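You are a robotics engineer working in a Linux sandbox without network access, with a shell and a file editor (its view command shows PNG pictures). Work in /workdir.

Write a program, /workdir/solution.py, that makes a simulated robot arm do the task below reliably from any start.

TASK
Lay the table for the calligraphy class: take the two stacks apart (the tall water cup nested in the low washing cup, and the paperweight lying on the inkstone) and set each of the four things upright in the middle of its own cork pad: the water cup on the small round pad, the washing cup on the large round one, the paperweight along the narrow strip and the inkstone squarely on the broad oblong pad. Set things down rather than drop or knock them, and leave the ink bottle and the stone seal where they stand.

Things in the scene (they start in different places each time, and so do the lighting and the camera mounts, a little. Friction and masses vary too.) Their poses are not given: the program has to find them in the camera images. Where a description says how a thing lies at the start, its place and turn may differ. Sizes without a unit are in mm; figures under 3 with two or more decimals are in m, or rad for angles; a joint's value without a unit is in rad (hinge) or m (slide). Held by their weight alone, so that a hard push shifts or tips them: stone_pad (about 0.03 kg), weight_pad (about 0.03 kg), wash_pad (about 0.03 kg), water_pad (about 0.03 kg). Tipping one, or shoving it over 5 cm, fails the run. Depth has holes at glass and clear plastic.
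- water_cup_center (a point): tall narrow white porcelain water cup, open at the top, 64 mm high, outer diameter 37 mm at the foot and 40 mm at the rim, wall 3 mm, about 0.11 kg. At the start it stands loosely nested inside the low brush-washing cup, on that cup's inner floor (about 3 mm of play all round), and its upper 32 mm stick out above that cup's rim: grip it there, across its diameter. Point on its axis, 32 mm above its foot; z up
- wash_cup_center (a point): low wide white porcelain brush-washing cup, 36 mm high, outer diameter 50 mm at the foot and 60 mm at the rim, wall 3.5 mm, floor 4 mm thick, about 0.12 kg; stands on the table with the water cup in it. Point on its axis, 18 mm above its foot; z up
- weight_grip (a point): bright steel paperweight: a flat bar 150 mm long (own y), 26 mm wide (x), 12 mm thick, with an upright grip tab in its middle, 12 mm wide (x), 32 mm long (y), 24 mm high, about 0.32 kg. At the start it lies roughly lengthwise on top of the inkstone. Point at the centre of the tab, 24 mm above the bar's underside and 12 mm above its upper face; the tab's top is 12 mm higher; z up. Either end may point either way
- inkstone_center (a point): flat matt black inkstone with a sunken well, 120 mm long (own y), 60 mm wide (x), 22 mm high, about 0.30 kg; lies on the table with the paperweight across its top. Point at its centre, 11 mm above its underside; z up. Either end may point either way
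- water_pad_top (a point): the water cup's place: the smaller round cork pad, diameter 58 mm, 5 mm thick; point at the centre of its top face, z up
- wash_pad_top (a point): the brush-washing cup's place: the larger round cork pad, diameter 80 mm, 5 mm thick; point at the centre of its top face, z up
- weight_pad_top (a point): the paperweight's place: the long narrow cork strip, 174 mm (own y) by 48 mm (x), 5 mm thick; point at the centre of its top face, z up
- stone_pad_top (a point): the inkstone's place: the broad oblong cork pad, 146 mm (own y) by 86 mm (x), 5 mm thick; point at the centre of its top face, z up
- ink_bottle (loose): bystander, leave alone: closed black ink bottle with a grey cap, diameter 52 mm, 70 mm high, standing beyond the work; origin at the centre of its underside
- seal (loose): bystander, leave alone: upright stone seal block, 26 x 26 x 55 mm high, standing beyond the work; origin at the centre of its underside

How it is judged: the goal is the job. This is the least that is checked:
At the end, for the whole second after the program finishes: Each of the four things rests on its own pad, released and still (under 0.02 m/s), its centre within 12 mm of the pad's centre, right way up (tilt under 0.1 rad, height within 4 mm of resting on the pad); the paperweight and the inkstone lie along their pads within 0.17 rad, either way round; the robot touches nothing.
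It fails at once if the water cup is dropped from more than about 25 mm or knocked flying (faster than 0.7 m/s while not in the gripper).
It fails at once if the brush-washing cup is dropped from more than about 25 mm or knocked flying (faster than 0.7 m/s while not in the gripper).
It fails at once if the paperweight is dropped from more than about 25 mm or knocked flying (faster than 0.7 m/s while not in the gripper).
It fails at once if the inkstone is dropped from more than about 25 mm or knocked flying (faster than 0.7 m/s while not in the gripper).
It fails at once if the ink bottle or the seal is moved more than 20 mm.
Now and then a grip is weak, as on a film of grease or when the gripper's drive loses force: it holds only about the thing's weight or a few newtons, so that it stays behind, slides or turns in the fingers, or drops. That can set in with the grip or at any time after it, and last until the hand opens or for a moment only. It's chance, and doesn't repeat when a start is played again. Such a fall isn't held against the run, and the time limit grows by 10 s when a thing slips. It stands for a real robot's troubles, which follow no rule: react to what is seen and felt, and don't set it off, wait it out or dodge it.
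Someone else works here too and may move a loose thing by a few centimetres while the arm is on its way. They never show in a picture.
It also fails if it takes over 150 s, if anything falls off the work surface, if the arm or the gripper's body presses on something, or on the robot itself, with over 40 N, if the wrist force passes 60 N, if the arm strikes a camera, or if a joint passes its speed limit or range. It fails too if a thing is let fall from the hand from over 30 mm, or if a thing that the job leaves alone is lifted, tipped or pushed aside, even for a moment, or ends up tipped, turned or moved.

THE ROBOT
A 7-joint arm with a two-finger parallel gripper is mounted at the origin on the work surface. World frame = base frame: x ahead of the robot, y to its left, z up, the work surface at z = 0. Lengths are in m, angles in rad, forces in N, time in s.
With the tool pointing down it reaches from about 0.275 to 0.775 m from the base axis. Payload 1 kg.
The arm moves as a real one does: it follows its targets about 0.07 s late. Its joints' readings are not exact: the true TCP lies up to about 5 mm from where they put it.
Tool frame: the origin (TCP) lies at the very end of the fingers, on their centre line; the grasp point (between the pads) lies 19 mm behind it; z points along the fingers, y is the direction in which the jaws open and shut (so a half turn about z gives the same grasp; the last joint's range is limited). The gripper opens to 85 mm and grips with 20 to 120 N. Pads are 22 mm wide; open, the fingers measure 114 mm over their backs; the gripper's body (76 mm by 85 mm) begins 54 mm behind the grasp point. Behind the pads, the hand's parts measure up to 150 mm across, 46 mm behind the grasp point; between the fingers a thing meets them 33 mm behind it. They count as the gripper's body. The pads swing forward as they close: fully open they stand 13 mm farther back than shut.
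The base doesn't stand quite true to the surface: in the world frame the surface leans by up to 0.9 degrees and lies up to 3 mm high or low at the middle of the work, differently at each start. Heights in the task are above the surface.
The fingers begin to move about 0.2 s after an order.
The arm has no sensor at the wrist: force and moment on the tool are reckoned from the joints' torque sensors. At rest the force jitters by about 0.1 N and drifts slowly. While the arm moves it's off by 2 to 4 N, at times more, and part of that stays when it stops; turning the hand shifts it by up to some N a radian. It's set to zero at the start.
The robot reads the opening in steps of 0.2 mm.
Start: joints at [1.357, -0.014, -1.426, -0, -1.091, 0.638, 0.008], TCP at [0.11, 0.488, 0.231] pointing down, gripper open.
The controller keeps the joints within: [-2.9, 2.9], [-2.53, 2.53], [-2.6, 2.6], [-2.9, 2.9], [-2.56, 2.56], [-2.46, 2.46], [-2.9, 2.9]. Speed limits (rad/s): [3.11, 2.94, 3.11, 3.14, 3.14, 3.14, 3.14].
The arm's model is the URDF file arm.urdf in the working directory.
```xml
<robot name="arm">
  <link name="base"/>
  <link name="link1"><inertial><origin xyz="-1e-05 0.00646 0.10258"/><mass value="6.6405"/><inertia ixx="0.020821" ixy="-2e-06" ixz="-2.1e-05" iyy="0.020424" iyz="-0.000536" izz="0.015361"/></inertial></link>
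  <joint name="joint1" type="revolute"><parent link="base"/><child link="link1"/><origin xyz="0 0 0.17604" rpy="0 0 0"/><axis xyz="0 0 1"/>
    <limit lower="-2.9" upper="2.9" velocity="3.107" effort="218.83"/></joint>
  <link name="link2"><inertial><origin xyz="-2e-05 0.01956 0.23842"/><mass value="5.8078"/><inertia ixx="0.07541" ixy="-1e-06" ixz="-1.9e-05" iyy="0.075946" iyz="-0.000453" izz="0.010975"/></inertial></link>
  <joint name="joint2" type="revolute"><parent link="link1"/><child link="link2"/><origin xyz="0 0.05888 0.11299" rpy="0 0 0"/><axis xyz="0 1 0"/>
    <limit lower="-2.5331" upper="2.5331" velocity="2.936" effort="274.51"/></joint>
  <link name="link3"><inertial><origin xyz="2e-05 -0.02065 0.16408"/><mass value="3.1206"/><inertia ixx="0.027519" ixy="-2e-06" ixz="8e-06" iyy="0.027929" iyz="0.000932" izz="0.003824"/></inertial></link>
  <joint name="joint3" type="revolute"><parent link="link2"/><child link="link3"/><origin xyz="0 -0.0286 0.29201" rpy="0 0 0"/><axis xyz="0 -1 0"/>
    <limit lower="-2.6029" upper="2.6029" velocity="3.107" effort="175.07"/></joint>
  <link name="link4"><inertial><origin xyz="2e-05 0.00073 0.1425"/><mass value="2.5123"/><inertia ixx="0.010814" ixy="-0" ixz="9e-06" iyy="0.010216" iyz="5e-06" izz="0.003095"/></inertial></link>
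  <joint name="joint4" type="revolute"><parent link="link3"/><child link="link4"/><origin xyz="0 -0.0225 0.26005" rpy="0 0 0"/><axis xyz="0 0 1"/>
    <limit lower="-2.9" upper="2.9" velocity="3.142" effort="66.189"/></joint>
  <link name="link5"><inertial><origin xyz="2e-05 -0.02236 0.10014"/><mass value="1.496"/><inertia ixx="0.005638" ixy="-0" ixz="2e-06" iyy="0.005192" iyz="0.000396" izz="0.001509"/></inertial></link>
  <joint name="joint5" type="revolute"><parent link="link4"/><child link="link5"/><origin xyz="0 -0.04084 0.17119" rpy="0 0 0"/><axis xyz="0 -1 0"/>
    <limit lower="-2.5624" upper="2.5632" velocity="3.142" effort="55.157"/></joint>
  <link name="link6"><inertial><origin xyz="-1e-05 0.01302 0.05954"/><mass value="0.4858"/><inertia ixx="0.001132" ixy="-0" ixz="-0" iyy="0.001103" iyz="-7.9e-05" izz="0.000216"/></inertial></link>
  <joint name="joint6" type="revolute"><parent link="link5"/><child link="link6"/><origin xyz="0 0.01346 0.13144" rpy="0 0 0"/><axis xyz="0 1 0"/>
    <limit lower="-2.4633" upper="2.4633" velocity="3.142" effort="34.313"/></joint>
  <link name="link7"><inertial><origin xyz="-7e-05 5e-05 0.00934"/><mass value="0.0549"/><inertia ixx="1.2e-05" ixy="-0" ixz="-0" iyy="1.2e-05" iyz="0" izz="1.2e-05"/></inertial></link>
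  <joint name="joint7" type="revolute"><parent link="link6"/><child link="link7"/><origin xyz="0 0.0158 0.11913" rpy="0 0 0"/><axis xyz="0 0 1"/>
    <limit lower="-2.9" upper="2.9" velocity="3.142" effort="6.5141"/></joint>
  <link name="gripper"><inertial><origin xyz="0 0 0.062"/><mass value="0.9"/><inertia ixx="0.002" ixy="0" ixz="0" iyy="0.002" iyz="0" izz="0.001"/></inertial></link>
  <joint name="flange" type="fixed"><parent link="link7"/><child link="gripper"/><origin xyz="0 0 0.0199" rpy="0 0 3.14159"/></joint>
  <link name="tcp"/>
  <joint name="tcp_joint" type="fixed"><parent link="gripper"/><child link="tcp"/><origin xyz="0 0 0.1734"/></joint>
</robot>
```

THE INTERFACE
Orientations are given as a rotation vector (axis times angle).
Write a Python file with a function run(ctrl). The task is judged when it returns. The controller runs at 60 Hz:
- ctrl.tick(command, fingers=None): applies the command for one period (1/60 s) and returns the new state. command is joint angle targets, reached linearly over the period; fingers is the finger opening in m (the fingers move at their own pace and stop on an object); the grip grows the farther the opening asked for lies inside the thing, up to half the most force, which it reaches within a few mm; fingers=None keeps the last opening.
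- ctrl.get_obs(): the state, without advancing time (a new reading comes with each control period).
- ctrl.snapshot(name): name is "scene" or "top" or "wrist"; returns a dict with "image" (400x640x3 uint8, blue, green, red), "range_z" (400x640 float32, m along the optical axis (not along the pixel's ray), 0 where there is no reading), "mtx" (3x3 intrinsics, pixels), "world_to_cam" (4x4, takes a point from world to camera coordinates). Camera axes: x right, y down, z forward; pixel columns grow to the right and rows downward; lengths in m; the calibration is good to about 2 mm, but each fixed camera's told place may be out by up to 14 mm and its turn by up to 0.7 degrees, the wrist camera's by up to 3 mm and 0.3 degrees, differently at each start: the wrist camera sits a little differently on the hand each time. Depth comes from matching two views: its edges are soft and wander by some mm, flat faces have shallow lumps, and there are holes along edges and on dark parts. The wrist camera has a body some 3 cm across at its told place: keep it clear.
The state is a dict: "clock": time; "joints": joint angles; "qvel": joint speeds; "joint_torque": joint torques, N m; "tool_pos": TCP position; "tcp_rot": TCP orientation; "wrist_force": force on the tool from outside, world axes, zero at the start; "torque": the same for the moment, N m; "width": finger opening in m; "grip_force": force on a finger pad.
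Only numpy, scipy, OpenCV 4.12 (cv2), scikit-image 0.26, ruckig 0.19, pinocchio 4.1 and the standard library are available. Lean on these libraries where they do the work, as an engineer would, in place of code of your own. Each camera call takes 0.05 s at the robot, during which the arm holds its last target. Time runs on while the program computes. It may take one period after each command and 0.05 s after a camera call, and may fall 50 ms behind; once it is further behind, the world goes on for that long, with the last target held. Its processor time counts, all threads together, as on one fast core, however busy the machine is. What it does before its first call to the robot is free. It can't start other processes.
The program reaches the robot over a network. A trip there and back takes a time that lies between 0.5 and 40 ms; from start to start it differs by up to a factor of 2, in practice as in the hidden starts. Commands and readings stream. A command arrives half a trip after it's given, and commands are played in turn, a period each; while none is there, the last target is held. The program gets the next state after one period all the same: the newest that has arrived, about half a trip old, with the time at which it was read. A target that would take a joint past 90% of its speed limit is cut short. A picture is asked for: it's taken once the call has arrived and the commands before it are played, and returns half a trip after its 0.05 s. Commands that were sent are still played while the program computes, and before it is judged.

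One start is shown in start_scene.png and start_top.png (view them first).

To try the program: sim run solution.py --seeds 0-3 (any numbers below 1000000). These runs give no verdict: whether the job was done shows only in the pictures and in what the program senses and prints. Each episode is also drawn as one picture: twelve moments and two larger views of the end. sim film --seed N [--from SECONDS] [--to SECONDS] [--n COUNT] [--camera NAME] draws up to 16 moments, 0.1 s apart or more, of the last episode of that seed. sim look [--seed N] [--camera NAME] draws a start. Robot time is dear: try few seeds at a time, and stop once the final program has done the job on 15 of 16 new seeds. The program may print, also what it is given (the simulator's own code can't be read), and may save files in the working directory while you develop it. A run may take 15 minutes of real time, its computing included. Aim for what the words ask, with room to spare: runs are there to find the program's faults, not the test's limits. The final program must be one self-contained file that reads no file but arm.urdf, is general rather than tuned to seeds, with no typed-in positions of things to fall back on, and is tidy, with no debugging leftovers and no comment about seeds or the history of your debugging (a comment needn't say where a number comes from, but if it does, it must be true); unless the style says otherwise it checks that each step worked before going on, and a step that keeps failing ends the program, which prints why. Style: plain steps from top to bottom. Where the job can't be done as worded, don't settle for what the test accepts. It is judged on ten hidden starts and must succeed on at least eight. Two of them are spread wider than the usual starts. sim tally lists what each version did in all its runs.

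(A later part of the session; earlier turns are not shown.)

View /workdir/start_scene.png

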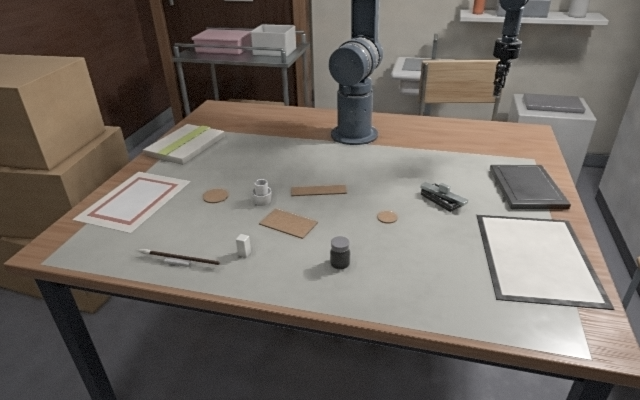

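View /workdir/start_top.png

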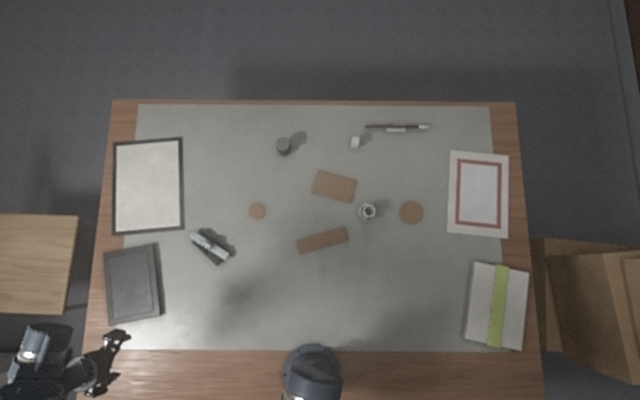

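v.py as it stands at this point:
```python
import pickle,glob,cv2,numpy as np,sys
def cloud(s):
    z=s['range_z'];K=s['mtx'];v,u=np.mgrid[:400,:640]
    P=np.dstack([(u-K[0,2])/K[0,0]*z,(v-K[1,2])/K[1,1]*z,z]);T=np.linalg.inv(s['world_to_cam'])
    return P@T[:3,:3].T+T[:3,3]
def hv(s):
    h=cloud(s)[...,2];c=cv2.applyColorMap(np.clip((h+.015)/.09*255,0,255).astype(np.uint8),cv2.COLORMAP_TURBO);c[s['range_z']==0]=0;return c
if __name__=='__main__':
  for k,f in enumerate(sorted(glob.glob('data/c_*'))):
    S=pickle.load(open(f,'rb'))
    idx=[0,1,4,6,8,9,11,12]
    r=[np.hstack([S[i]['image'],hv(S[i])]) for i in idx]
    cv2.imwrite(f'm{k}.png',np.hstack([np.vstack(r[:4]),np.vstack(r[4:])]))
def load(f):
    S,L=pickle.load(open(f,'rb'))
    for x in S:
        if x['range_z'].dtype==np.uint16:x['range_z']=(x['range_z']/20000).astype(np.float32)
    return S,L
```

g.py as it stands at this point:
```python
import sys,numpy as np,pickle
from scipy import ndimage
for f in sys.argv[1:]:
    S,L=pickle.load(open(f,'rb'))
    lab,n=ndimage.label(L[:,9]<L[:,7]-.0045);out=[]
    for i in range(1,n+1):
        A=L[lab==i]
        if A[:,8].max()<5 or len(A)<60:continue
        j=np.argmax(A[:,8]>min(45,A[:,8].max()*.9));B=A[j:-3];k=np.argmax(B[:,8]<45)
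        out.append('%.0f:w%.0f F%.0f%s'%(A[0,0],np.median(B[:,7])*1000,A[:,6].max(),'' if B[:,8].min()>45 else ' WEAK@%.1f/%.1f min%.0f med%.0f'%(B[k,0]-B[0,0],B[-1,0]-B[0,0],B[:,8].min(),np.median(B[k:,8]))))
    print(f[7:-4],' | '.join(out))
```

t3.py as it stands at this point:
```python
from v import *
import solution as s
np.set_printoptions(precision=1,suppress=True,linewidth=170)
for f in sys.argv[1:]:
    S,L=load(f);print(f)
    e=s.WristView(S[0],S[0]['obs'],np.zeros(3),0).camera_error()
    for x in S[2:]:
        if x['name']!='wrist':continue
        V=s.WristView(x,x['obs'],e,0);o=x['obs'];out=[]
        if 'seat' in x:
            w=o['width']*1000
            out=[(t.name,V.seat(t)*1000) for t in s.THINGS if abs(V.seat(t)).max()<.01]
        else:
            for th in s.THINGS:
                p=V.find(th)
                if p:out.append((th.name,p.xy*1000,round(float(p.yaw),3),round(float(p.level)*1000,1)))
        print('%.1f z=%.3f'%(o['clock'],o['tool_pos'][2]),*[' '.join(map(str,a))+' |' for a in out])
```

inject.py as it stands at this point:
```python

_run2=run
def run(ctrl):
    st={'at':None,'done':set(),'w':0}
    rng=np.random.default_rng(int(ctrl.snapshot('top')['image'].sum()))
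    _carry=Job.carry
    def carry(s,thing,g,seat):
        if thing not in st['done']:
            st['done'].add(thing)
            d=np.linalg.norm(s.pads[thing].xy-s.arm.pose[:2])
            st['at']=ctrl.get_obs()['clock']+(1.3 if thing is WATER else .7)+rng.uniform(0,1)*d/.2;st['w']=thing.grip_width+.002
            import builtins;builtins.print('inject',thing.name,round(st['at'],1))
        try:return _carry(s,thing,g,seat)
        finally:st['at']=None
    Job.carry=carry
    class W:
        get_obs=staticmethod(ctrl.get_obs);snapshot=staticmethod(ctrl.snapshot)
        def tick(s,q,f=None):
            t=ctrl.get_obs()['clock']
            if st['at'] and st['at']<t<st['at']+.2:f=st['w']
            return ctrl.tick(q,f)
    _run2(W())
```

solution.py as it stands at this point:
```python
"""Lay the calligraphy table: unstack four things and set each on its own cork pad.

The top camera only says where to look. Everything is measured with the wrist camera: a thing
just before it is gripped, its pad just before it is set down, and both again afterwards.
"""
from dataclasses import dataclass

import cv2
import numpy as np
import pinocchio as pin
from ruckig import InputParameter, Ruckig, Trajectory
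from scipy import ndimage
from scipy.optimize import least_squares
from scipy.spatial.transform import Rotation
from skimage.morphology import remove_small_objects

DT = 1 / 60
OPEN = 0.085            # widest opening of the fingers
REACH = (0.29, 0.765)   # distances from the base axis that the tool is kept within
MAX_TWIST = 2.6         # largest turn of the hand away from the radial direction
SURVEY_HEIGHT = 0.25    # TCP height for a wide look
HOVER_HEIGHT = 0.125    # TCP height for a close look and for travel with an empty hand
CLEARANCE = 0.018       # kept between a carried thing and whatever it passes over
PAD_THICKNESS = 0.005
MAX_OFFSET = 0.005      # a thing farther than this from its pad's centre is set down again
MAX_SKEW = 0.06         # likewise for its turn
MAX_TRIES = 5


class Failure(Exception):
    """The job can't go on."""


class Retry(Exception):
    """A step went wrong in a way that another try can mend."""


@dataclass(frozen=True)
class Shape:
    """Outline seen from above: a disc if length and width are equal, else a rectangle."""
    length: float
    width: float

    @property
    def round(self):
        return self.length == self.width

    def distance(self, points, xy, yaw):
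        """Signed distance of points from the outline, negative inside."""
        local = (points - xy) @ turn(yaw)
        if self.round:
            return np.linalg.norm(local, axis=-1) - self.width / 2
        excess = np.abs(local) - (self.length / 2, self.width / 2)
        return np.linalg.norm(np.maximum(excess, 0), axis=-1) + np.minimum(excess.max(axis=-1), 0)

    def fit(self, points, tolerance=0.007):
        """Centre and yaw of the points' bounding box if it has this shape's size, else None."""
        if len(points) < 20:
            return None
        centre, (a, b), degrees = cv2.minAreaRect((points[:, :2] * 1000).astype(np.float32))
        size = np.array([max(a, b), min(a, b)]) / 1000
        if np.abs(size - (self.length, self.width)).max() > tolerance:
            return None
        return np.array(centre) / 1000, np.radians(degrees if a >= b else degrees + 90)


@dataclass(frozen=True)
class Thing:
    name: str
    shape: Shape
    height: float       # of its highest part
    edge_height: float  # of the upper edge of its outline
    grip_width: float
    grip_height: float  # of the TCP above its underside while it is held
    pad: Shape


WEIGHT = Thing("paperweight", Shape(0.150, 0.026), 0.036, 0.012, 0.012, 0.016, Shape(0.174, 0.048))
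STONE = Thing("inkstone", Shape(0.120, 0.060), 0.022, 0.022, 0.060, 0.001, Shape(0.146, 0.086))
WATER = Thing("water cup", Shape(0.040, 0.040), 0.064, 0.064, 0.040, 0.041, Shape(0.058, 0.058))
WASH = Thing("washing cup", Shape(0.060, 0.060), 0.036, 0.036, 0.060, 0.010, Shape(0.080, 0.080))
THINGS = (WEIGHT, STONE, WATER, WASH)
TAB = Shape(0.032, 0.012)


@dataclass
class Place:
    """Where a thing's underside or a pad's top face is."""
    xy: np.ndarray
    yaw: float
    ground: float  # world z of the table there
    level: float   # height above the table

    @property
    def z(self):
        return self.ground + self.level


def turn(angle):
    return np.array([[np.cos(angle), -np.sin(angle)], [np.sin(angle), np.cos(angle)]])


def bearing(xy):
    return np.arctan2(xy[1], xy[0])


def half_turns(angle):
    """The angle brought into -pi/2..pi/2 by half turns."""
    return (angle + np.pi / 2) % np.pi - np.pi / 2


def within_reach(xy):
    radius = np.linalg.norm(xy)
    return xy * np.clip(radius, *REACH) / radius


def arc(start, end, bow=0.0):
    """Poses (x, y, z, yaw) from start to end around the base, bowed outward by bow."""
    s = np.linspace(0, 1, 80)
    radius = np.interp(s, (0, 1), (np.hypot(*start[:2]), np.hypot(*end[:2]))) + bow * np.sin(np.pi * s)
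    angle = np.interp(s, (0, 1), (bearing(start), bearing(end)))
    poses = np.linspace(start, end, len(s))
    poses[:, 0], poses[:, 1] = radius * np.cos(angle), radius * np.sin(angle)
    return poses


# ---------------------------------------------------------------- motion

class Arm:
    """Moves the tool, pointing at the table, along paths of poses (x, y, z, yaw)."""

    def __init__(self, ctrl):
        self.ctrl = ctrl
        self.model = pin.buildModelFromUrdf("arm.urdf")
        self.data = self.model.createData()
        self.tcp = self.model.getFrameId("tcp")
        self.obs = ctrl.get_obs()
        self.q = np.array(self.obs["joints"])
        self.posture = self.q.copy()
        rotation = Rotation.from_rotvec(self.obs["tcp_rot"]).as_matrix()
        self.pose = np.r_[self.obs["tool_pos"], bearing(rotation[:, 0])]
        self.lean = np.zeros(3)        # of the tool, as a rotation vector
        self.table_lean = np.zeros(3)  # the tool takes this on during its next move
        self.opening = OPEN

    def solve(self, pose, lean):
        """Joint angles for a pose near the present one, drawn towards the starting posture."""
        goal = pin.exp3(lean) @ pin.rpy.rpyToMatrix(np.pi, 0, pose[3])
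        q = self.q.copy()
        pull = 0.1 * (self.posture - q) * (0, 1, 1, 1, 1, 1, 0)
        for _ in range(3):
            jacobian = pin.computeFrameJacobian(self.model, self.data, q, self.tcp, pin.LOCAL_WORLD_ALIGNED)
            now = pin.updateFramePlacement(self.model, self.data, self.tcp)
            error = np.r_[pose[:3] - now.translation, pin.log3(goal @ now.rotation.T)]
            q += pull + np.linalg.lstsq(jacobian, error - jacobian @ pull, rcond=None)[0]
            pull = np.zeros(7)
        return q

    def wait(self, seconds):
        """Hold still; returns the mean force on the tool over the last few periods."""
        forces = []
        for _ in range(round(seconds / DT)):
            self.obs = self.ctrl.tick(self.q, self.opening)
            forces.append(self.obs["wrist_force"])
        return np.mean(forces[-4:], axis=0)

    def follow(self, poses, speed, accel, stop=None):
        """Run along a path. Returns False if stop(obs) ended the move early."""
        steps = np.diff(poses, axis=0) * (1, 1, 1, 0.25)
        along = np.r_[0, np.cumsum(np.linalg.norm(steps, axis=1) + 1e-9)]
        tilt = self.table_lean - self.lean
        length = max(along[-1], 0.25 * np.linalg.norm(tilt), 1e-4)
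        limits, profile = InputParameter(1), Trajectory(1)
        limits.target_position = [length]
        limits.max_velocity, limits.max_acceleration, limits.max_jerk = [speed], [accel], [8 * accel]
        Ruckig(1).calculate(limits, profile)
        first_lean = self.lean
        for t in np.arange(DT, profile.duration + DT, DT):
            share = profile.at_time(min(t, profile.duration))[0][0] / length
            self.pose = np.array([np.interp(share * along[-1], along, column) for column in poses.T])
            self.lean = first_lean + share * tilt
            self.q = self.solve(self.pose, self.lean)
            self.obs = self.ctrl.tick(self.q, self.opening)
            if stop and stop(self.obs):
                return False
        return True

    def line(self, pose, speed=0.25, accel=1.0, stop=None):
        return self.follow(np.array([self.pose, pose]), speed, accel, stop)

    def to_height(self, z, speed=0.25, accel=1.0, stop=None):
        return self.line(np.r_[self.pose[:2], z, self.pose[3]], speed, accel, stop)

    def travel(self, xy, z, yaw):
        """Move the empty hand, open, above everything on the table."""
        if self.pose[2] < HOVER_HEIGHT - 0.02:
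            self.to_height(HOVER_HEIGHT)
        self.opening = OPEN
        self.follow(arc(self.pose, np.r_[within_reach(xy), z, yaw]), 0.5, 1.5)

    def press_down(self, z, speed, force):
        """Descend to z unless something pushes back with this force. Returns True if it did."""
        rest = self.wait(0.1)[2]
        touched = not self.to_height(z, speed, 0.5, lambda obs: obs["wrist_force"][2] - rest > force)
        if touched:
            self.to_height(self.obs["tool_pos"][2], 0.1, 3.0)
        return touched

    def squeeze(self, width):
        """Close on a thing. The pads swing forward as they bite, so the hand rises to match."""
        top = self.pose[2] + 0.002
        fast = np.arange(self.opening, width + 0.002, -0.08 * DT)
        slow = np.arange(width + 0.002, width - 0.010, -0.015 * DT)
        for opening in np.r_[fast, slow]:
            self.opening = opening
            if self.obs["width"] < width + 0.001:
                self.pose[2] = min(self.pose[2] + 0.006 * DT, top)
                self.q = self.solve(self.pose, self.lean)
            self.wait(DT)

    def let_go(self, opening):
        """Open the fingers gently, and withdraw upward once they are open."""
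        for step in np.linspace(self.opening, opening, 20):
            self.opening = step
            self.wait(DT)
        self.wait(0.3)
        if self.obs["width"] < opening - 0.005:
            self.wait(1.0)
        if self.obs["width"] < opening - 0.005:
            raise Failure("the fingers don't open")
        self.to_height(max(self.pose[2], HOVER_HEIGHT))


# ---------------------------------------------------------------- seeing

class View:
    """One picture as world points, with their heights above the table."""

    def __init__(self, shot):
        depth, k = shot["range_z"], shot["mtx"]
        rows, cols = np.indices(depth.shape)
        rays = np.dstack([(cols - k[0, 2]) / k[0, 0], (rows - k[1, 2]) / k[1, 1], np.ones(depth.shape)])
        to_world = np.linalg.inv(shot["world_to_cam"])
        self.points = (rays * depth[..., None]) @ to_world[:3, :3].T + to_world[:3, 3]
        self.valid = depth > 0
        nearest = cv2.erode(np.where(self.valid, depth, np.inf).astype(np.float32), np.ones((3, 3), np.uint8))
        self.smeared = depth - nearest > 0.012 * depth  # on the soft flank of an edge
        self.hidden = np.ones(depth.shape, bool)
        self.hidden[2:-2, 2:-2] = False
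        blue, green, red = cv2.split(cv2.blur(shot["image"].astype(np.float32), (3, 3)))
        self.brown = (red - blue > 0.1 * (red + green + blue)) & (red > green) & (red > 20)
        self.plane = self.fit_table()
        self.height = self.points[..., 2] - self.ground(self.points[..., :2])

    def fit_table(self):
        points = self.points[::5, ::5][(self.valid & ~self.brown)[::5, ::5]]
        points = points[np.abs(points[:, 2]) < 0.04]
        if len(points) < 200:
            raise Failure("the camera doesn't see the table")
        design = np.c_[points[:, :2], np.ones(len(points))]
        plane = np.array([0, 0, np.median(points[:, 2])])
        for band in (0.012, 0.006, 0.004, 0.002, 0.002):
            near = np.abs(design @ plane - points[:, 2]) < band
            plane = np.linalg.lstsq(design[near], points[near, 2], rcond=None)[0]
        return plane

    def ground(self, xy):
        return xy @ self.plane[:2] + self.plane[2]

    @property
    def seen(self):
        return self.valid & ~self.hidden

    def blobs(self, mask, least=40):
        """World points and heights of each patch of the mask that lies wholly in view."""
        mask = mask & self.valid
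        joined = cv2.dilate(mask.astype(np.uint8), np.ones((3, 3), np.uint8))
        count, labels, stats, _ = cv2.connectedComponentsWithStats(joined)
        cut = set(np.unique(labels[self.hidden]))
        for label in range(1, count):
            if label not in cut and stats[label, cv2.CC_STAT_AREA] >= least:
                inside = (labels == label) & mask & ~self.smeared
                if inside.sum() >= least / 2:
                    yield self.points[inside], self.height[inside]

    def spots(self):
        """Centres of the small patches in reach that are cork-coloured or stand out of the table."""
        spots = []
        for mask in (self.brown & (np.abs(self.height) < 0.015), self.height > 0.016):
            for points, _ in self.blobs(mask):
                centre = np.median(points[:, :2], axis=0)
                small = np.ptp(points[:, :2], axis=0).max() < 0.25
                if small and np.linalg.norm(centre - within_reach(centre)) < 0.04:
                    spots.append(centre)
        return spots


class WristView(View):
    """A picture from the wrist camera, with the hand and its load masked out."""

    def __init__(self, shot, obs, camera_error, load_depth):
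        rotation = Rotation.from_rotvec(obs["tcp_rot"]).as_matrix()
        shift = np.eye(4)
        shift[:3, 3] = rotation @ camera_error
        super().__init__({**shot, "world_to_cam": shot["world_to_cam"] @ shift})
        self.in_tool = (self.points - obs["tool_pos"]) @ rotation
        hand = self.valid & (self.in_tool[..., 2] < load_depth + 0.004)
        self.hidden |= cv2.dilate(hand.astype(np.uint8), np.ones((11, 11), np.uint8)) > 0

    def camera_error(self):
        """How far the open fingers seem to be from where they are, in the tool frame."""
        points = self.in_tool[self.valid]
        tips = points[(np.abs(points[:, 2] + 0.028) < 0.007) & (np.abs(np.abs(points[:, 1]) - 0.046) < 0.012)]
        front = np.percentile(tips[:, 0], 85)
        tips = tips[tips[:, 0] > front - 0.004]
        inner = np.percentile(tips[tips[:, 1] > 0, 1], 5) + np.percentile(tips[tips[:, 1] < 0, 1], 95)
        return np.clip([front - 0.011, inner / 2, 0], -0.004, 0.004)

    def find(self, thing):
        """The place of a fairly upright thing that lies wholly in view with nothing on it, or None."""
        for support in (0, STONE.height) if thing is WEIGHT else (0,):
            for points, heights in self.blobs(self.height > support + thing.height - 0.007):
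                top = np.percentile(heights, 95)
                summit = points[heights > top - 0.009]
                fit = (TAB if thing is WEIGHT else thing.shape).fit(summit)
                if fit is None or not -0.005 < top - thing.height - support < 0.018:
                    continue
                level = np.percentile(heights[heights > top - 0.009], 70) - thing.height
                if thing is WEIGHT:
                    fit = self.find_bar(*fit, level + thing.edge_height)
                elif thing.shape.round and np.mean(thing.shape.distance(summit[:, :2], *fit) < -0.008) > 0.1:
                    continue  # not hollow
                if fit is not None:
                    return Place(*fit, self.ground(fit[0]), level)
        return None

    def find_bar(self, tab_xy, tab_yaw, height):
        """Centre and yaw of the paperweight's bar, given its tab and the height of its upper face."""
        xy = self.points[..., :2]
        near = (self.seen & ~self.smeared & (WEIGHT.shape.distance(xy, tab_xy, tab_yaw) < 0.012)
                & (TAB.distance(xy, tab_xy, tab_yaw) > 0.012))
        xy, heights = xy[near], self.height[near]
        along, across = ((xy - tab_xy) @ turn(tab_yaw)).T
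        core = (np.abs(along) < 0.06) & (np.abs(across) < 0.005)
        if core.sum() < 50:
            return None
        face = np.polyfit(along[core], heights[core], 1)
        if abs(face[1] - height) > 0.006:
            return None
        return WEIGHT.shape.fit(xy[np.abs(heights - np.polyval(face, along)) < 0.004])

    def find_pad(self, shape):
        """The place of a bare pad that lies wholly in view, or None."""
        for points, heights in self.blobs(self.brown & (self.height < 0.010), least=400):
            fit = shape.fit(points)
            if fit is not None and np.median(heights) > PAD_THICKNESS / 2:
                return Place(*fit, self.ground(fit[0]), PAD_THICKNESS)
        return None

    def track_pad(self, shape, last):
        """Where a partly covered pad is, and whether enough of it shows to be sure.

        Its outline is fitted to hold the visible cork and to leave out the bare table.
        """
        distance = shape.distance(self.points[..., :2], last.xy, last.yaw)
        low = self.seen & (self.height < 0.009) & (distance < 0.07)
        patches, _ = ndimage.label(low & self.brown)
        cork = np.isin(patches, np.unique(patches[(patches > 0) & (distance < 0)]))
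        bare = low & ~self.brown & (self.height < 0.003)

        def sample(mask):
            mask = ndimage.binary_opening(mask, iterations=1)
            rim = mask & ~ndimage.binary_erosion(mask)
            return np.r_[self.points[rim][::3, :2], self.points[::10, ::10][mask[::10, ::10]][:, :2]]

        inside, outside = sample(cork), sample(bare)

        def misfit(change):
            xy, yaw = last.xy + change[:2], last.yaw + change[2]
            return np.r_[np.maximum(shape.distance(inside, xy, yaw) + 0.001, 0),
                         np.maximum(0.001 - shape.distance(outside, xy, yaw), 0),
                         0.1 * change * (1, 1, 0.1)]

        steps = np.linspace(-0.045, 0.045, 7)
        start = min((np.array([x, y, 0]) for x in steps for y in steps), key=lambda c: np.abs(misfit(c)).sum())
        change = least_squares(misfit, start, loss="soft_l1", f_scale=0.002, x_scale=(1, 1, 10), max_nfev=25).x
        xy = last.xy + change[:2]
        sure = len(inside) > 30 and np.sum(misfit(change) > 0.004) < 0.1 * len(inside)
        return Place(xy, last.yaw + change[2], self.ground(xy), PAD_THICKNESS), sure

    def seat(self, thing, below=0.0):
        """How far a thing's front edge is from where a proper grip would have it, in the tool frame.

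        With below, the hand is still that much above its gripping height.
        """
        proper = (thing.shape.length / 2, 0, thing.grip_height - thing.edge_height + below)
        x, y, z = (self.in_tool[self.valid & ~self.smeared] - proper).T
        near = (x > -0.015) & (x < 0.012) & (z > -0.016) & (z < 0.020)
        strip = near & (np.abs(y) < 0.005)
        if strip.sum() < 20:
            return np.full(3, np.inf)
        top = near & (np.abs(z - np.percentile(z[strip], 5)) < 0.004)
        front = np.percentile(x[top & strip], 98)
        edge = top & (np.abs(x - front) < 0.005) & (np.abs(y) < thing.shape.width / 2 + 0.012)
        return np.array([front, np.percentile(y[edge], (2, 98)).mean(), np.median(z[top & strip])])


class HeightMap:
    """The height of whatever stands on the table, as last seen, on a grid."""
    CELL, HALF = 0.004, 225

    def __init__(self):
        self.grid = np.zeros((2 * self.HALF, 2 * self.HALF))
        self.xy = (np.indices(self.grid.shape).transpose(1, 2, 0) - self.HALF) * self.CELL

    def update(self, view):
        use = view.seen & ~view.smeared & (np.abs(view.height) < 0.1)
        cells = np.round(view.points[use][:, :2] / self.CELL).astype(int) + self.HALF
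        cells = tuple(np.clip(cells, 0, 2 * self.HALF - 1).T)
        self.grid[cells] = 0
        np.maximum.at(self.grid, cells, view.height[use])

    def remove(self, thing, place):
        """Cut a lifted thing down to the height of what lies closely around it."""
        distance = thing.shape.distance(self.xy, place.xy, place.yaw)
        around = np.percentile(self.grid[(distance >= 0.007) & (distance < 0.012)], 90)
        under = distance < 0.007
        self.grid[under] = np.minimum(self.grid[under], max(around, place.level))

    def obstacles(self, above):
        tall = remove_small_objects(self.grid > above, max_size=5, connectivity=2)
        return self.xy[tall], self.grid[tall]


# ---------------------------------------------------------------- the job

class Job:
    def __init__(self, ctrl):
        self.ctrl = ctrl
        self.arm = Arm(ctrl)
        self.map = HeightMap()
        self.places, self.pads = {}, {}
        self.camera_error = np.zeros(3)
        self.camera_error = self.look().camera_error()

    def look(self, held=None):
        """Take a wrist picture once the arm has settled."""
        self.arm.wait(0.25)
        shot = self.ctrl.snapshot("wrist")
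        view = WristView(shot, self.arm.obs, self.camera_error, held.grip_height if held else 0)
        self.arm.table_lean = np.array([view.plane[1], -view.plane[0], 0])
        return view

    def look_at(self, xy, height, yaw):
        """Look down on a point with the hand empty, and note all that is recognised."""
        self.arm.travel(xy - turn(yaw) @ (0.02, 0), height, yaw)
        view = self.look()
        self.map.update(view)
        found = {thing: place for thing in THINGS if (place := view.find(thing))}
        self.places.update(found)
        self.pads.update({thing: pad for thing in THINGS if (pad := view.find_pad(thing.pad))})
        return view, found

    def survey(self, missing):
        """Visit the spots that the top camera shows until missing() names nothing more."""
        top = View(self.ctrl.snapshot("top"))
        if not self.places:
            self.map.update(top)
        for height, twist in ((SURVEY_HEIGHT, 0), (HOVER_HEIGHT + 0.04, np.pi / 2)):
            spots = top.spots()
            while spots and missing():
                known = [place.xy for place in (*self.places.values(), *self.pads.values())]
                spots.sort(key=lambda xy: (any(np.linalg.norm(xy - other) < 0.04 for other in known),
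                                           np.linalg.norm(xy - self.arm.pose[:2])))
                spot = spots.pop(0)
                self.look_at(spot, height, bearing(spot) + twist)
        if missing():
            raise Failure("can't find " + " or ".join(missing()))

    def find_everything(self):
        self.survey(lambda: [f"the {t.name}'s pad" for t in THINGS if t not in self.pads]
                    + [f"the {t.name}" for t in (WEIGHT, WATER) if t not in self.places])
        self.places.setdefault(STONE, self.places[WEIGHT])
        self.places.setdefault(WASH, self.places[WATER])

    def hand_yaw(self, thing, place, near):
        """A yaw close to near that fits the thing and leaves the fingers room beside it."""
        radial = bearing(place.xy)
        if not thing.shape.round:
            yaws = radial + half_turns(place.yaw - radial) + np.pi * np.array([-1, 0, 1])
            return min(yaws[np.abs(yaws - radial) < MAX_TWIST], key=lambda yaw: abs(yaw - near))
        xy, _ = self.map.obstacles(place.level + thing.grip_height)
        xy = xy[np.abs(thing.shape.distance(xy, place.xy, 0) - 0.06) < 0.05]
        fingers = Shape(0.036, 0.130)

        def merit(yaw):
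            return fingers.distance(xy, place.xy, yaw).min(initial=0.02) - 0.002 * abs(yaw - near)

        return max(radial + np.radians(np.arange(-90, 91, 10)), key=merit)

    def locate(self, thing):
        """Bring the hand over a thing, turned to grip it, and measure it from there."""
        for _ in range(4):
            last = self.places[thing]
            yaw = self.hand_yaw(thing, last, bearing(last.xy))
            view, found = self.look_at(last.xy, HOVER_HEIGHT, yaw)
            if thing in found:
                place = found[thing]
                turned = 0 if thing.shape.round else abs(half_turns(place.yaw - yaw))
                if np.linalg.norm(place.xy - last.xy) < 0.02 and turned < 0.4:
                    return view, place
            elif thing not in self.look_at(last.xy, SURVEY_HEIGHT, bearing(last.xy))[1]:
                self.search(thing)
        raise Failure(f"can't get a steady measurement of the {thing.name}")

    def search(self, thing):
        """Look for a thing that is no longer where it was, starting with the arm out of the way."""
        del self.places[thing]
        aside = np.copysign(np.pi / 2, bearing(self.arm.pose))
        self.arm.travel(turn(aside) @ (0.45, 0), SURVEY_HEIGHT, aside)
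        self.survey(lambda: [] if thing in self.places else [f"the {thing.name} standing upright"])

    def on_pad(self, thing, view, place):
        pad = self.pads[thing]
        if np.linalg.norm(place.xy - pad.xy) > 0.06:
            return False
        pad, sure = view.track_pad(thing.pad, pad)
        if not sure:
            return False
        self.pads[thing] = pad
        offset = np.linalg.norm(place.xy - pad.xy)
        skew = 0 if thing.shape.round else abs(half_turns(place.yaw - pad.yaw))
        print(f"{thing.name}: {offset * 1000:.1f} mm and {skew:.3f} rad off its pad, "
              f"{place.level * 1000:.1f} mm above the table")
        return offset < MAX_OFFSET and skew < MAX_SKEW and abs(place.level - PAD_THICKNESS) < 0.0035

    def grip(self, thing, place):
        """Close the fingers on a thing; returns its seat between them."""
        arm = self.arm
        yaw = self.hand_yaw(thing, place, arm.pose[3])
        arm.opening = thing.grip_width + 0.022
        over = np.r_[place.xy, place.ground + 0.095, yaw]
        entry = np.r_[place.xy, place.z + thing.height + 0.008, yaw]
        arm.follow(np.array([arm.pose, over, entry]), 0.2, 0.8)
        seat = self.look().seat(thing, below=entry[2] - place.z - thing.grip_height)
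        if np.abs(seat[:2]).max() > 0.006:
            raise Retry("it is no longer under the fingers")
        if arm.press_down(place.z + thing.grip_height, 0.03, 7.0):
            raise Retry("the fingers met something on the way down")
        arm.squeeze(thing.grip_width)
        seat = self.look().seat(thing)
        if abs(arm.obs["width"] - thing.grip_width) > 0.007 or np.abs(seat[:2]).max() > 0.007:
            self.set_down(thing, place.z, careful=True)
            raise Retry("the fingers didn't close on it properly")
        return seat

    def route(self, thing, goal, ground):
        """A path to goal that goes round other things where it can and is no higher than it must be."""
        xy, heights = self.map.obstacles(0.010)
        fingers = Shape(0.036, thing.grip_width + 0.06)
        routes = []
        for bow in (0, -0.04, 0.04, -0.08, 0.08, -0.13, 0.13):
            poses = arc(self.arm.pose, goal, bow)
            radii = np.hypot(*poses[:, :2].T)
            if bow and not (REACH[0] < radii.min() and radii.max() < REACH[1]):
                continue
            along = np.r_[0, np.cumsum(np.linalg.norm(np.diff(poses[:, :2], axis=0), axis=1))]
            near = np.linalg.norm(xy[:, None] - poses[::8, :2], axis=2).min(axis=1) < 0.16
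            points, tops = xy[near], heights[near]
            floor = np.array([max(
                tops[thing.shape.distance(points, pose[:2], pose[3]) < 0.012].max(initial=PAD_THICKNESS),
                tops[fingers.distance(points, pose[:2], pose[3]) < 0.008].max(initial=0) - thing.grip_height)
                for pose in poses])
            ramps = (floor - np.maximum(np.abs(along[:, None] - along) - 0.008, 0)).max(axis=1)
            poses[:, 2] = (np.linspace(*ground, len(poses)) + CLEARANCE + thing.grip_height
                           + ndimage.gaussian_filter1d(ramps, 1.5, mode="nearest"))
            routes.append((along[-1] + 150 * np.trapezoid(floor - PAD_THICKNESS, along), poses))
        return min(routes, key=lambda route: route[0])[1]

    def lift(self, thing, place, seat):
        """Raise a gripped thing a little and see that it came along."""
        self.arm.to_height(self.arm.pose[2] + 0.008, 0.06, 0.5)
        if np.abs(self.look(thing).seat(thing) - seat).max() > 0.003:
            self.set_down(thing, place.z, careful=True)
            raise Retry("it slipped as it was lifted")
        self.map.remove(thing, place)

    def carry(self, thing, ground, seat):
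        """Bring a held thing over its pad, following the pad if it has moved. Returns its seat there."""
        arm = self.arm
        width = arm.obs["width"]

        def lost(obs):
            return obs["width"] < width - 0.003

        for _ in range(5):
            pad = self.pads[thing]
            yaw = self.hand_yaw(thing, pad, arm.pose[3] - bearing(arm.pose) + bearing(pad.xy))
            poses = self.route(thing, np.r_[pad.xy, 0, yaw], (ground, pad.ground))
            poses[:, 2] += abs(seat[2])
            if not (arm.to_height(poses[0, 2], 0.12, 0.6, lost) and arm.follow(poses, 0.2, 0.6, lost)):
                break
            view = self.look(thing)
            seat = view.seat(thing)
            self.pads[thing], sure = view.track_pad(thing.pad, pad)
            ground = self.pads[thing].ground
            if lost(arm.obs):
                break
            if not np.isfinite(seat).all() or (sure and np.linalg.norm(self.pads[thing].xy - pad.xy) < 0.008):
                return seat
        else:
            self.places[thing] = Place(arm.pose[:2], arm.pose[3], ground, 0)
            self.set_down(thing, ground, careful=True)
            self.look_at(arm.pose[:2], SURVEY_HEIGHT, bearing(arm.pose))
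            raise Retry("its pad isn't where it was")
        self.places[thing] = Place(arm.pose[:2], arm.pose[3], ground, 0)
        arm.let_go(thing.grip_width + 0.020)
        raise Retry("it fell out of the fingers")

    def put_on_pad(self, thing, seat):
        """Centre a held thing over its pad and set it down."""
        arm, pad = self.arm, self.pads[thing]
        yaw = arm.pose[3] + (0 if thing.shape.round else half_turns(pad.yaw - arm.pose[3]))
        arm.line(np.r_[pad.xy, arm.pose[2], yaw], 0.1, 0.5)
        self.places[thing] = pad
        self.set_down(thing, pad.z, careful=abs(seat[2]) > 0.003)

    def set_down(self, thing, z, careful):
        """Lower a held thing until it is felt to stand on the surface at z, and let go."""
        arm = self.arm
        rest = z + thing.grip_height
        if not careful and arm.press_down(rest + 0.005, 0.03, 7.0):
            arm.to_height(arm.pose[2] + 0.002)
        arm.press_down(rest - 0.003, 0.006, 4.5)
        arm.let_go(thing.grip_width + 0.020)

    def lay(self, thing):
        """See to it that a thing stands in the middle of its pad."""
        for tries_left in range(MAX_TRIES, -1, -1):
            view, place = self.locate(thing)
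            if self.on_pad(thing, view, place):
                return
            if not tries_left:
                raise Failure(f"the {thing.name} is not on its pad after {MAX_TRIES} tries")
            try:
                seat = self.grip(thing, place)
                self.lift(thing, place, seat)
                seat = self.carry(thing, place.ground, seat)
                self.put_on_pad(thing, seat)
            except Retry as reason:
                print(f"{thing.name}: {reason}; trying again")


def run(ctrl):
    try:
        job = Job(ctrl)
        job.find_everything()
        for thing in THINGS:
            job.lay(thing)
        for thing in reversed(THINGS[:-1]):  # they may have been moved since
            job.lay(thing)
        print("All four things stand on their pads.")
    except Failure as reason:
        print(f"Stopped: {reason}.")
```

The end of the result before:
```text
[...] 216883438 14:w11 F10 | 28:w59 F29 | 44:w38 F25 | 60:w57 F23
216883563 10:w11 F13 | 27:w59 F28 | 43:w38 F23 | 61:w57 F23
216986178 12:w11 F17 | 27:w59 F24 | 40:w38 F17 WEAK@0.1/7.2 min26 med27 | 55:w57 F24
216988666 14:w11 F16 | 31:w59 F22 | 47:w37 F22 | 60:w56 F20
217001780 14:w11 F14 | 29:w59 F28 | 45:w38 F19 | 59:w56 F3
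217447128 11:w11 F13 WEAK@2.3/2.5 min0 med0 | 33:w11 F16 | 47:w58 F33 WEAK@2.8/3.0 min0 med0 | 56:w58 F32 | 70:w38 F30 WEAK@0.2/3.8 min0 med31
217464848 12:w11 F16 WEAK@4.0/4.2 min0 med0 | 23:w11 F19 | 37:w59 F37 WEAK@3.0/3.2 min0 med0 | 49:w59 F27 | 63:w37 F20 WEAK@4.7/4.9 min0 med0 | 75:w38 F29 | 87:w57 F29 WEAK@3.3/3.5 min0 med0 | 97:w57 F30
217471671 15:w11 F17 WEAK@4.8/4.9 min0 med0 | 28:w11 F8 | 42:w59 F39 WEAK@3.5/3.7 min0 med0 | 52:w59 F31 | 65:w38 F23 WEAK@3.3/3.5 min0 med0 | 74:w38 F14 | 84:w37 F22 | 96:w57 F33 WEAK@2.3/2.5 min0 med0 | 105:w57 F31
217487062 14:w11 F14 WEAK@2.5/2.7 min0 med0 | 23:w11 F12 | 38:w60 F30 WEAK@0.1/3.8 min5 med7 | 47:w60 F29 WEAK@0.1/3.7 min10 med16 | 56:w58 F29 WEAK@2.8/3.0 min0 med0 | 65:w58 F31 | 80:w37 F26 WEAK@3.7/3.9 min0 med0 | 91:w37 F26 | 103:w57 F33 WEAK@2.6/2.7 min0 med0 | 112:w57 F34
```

```bash
cd /workdir; python3 - <<'E'
s=open('solution.py').read()
def rep(a,b):
    global s
    assert s.count(a)==1,a
    s=s.replace(a,b)
def between(a,b,new):
    global s
    i=s.index(a);j=s.index(b,i);s=s[:i]+new+s[j:]
rep("MAX_TRIES = 5\n","FIRM_GRIP = 35.0        # N; a sound grip reads about 60\nMAX_TRIES = 6\n")
between("    def squeeze(","    def let_go",'''    def squeeze(self, width):
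        """Close on a thing. The pads swing forward as they bite, so the hand eases upward meanwhile."""
        top = self.pose[2] + 0.0035
        fast = np.arange(self.opening, width + 0.002, -0.08 * DT)
        slow = np.arange(width + 0.002, width - 0.010, -0.015 * DT)
        for opening in np.r_[fast, slow]:
            self.opening = opening
            self.pose[2] = min(self.pose[2] + 0.005 * DT, top)
            self.q = self.solve(self.pose, self.lean)
            self.wait(DT)

''')
between("    def find_bar(","    def find_pad(",'''    def find_bar(self, tab_xy, tab_yaw, height):
        """Centre and yaw of the paperweight's bar, given its tab and the height of its upper face."""
        use = self.seen & ~self.smeared & (np.abs(self.height - height) < 0.025)
        xy, heights = self.points[use][:, :2], self.height[use]
        along, across = ((xy - tab_xy) @ turn(tab_yaw)).T
        near = (np.abs(along) > 0.028) & (np.abs(along) < 0.085) & (np.abs(across) < 0.024)
        core = near & (np.abs(along) < 0.06) & (np.abs(across) < 0.005)
        if core.sum() < 50:
            return None
        face = np.polyfit(along[core], heights[core], 1)
        if abs(face[1] - height) > 0.006:
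            return None
        bar = near & (np.abs(heights - np.polyval(face, along)) < 0.003)
        ends = [bar & (along < -0.04), bar & (along > 0.04)]
        if min(end.sum() for end in ends) < 50:
            return None
        yaw = tab_yaw + bearing(np.diff([(np.median(along[end]), np.median(across[end])) for end in ends], axis=0)[0])
        return WEIGHT.shape.fit(xy[bar & (WEIGHT.shape.distance(xy, tab_xy, yaw) < 0.003)])

''')
rep('''        arm.opening = thing.grip_width + 0.022
''','''        arm.opening = self.opening_for(thing, place, yaw)
''')
rep('''    def locate(self, thing):''','''    def opening_for(self, thing, place, yaw):
        """An opening with room to spare, or a narrower one if something lies close beside the thing."""
        xy, _ = self.map.obstacles(place.level + thing.grip_height + 0.002)
        xy = xy[thing.shape.distance(xy, place.xy, place.yaw) > 0.006]
        for opening in thing.grip_width + np.array([0.022, 0.016, 0.010]):
            if Shape(0.024, opening + 0.028).distance(xy, place.xy, yaw).min(initial=1) > 0.002:
                break
        return opening

    def locate(self, thing):''')
rep('''            self.set_down(thing, place.z, careful=True)
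            raise Retry("the fingers didn't close on it properly")
''','''            self.set_down(thing, place.z)
            raise Retry("the fingers didn't close on it properly")
        if is_weak(arm.obs):
            self.set_down(thing, place.z)
            raise Retry("the grip is weak")
''')
between("    def lift(","    def lay(",'''    def lift(self, thing, place, seat):
        """Raise a gripped thing a little and see that it came along."""
        self.arm.to_height(self.arm.pose[2] + 0.008, 0.06, 0.5)
        if np.abs(self.look(thing).seat(thing) - seat).max() > 0.003 or is_weak(self.arm.obs):
            self.set_down(thing, place.z)
            raise Retry("it slipped as it was lifted")
        self.map.remove(thing, place)

    def carry(self, thing, place, seat):
        """Bring a held thing over its pad, following the pad if it has been moved."""
        arm = self.arm
        width, ground = arm.obs["width"], place.ground
        others, _ = self.map.obstacles(0.010)

        def fell(obs):
            return obs["width"] < width - 0.003

        def must_stop(obs):
            """A weakening grip ends the move as soon as there is room to put the thing down."""
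            return fell(obs) or is_weak(obs) and (
                np.linalg.norm(arm.pose[:2] - place.xy) < 0.002
                or thing.shape.distance(others, arm.pose[:2], arm.pose[3]).min(initial=1) > 0.012)

        for _ in range(5):
            pad = self.pads[thing]
            yaw = self.hand_yaw(thing, pad, arm.pose[3] - bearing(arm.pose) + bearing(pad.xy))
            poses = self.route(thing, np.r_[pad.xy, 0, yaw], (ground, pad.ground))
            poses[:, 2] += abs(seat[2])
            if not (arm.to_height(poses[0, 2], 0.12, 0.6, must_stop) and arm.follow(poses, 0.18, 0.6, must_stop)):
                reason = "the grip weakened on the way"
                break
            view = self.look(thing)
            seat = view.seat(thing)
            self.pads[thing], sure = view.track_pad(thing.pad, pad)
            ground = self.pads[thing].ground
            if fell(arm.obs) or not np.isfinite(seat).all():
                reason = "it slipped on the way"
                break
            if sure and np.linalg.norm(self.pads[thing].xy - pad.xy) < 0.008:
                return
        else:
            reason = "its pad isn't where it was"
        self.places[thing] = Place(arm.pose[:2], arm.pose[3], self.look(thing).ground(arm.pose[:2]), 0)
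        if fell(arm.obs):
            arm.let_go(thing.grip_width + 0.020)
            raise Retry("it fell out of the fingers")
        self.set_down(thing, self.places[thing].z)
        raise Retry(reason)

    def put_on_pad(self, thing):
        """Centre a held thing over its pad and set it down."""
        arm, pad = self.arm, self.pads[thing]
        yaw = arm.pose[3] + (0 if thing.shape.round else half_turns(pad.yaw - arm.pose[3]))
        arm.line(np.r_[pad.xy, arm.pose[2], yaw], 0.1, 0.5)
        self.places[thing] = pad
        self.set_down(thing, pad.z)

    def set_down(self, thing, z):
        """Lower a held thing until it is felt to stand, at z or sooner, and let go."""
        arm = self.arm
        rest = z + thing.grip_height
        if arm.pose[2] > rest + 0.006 and arm.press_down(rest + 0.005, 0.025, 7.0):
            arm.to_height(arm.pose[2] + 0.004)
        arm.press_down(rest - 0.003, 0.006, 4.5)
        arm.let_go(thing.grip_width + 0.020)

''')
rep('''                seat = self.carry(thing, place.ground, seat)
                self.put_on_pad(thing, seat)''','''                self.carry(thing, place, seat)
                self.put_on_pad(thing)''')
rep('''def arc(start''','''def is_weak(obs):
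    return obs["grip_force"] < FIRM_GRIP


def arc(start''')
rep('''        def lost(obs):''' if False else "MAX_TRIES = 6","MAX_TRIES = 6")
open('solution.py','w').write(s)
E
cat > t4.py <<'E'
from v import *
import solution as s
np.set_printoptions(precision=1,suppress=True,linewidth=170)
for f in sys.argv[1:]:
    S,L=load(f);print(f)
    for x in S[:16]:
        if x['name']!='wrist' or 'seat' in x:continue
        V=s.WristView(x,x['obs'],np.zeros(3),0);o=x['obs'];p=V.find(s.WEIGHT)
        print('%.1f z=%.3f'%(o['clock'],o['tool_pos'][2]),p and (p.xy*1000,round(float(p.yaw),3),round(float(p.level)*1000,1)))
E
python3 t4.py data/r_217447128.pkl data/r_216883563.pkl data/r_217471671.pkl
```

```text
data/r_217447128.pkl
7.9 z=0.123 (array([651.6, -76.1]), 0.164, 21.5)
15.7 z=0.126 (array([636.5, -29.8]), 0.362, -0.4)
16.9 z=0.250 (array([636.6, -29.4]), 0.34, -0.4)
22.2 z=0.250 (array([636.9, -29.5]), 0.361, -0.2)
23.6 z=0.125 (array([636.5, -30.3]), 0.338, -0.4)
24.8 z=0.248 (array([637.3, -29.5]), 0.354, -0.5)
26.0 z=0.126 (array([636.8, -30.1]), 0.342, -0.3)
30.0 z=0.126 (array([635.8, -29.9]), 0.347, -0.4)
data/r_216883563.pkl
0.4 z=0.231 None
2.4 z=0.251 None
4.0 z=0.251 None
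5.2 z=0.250 (array([ 552.9, -231.3]), 1.925, 21.7)
6.6 z=0.125 (array([ 555.8, -228.9]), 1.922, 22.1)
21.7 z=0.125 (array([656.9, 286. ]), 1.298, 5.1)
24.1 z=0.125 None
data/r_217471671.pkl
23.4 z=0.125 (array([516.3, -87.3]), 1.44, 2.1)
24.4 z=0.125 (array([515.6, -86.9]), 1.44, 2.2)
35.9 z=0.125 (array([ 382. , -291.8]), 1.346, 4.7)
38.9 z=0.125 None
48.0 z=0.125 None
48.8 z=0.126 None
```

```bash
cd /workdir; python3 - <<'E'
s=open('solution.py').read()
a='''        if fell(arm.obs):
            arm.let_go'''
assert a in s
s=s.replace(a,'''        if fell(arm.obs) and arm.obs["grip_force"] < 1.0:
            arm.let_go''')
open('solution.py','w').write(s)
d=open('inject.py').read()
d=d.replace("st['w']=thing.grip_width+.002","st['w']=s.arm.obs['width']+.001").replace("        try:return _carry(s,thing,g,seat)\n        finally:st['at']=None","        return _carry(s,thing,g,seat)")
d=d.replace("(1.3 if thing is WATER else .7)","0.2").replace("            if st['at'] and st['at']<t<st['at']+.2:f=st['w']","            if f>st['w']:st['at']=None\n            if st['at'] and st['at']<t:f=st['w']")
open('inject2.py','w').write(d)
E
rm data/r_*; cat solution.py devtail.py inject2.py > inj.py; sim run inj.py --seeds 13-15; python3 g.py data/r_*
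```

```text
seed 13: ran (112.1 s, 3.32 s of it while the program computed)
  peaks (forces smoothed over 0.04 s; joint_speed as a share of its limit): {'wrist_N': 25.38, 'joint_speed': 0.42}; upsets: ['water_pad was moved 32 mm at 5.7 s']
  printed:
    inject paperweight 12.5
    17.7 paperweight: the grip weakened on the way; trying again
    31.1 paperweight: 0.3 mm and 0.003 rad off its pad, 4.6 mm above the table
    inject inkstone 38.1
    42.0 inkstone: the grip weakened on the way; trying again
    56.0 inkstone: 0.5 mm and 0.001 rad off its pad, 3.9 mm above the table
    inject water cup 63.0
    68.7 water cup: the grip weakened on the way; trying again
    81.7 water cup: 0.3 mm and 0.000 rad off its pad, 4.0 mm above the table
    inject washing cup 88.8
    93.1 washing cup: the grip weakened on the way; trying again
    105.9 washing cup: 0.9 mm and 0.000 rad off its pad, 4.1 mm above the table
    107.0 water cup: 0.4 mm and 0.000 rad off its pad, 4.0 mm above the table
    109.4 inkstone: 1.1 mm and 0.001 rad off its pad, 4.0 mm above the table
    110.7 paperweight: 0.4 mm and 0.002 rad off its pad, 4.6 mm above the table
    110.7 All four things stand on their pads.
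    data/r_217809374.pkl odd seats []
seed 14: ran (117.49 s, 3.87 s of it while the program computed)
  peaks (forces smoothed over 0.04 s; joint_speed as a share of its limit): {'wrist_N': 34.01, 'joint_speed': 0.63}
  printed:
    inject paperweight 14.9
    19.9 paperweight: the grip weakened on the way; trying again
    35.4 paperweight: 1.3 mm and 0.001 rad off its pad, 4.8 mm above the table
    inject inkstone 42.8
    47.3 inkstone: the grip weakened on the way; trying again
    60.0 inkstone: 0.7 mm and 0.005 rad off its pad, 4.0 mm above the table
    inject water cup 67.3
    73.0 water cup: the grip weakened on the way; trying again
    85.0 water cup: 0.6 mm and 0.000 rad off its pad, 4.3 mm above the table
    inject washing cup 92.5
    96.8 washing cup: the grip weakened on the way; trying again
    111.2 washing cup: 0.7 mm and 0.000 rad off its pad, 4.3 mm above the table
    113.1 water cup: 0.4 mm and 0.000 rad off its pad, 4.3 mm above the table
    114.9 inkstone: 0.7 mm and 0.002 rad off its pad, 4.0 mm above the table
    116.1 paperweight: 0.8 mm and 0.001 rad off its pad, 4.9 mm above the table
    116.1 All four things stand on their pads.
    data/r_217818787.pkl odd seats []
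seed 15: ran (110.81 s, 3.46 s of it while the program computed)
  peaks (forces smoothed over 0.04 s; joint_speed as a share of its limit): {'wrist_N': 18.24, 'joint_speed': 0.52}
  printed:
    inject paperweight 16.5
    21.2 paperweight: the grip weakened on the way; trying again
    34.3 paperweight: 0.6 mm and 0.003 rad off its pad, 4.7 mm above the table
    inject inkstone 41.4
    45.1 inkstone: the grip weakened on the way; trying again
    56.3 inkstone: 0.6 mm and 0.001 rad off its pad, 4.0 mm above the table
    inject water cup 63.3
    68.2 water cup: the grip weakened on the way; trying again
    80.8 water cup: 1.6 mm and 0.000 rad off its pad, 4.0 mm above the table
    inject washing cup 87.4
    91.8 washing cup: the grip weakened on the way; trying again
    104.6 washing cup: 0.9 mm and 0.000 rad off its pad, 4.1 mm above the table
    106.1 water cup: 1.2 mm and 0.000 rad off its pad, 4.1 mm above the table
    108.0 inkstone: 0.3 mm and 0.009 rad off its pad, 3.9 mm above the table
    109.5 paperweight: 0.4 mm and 0.004 rad off its pad, 4.6 mm above the table
    109.5 All four things stand on their pads.
    data/r_217813123.pkl odd seats []
seed 13 drawn, picture: /workdir/pics/film_19_13.png
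seed 14 drawn, picture: /workdir/pics/film_19_14.png
seed 15 drawn, picture: /workdir/pics/film_19_15.png
3 run
217809374 11:w12 F27 WEAK@1.8/5.4 min14 med17 | 22:w11 F6 | 36:w59 F3 WEAK@1.0/4.5 min25 med29 | 46:w58 F9 | 61:w39 F8 WEAK@2.5/6.6 min27 med28 | 73:w38 F8 | 87:w58 F8 WEAK@2.3/4.9 min35 med35 | 97:w57 F6
217813123 14:w12 F9 WEAK@2.5/5.6 min14 med14 | 25:w11 F10 | 39:w58 F8 WEAK@2.7/4.7 min20 med20 | 49:w59 F16 | 62:w38 F7 WEAK@1.8/5.1 min15 med15 | 72:w37 F7 | 86:w58 F5 WEAK@2.1/4.8 min29 med29 | 96:w56 F11
217818787 13:w12 F35 WEAK@1.9/5.3 min15 med17 | 24:w11 F4 | 40:w60 F6 WEAK@2.6/5.3 min15 med15 | 51:w59 F7 | 65:w39 F6 WEAK@2.4/6.5 min27 med27 | 77:w38 F7 | 90:w58 F5 WEAK@2.8/5.4 min26 med26 | 101:w56 F5
```

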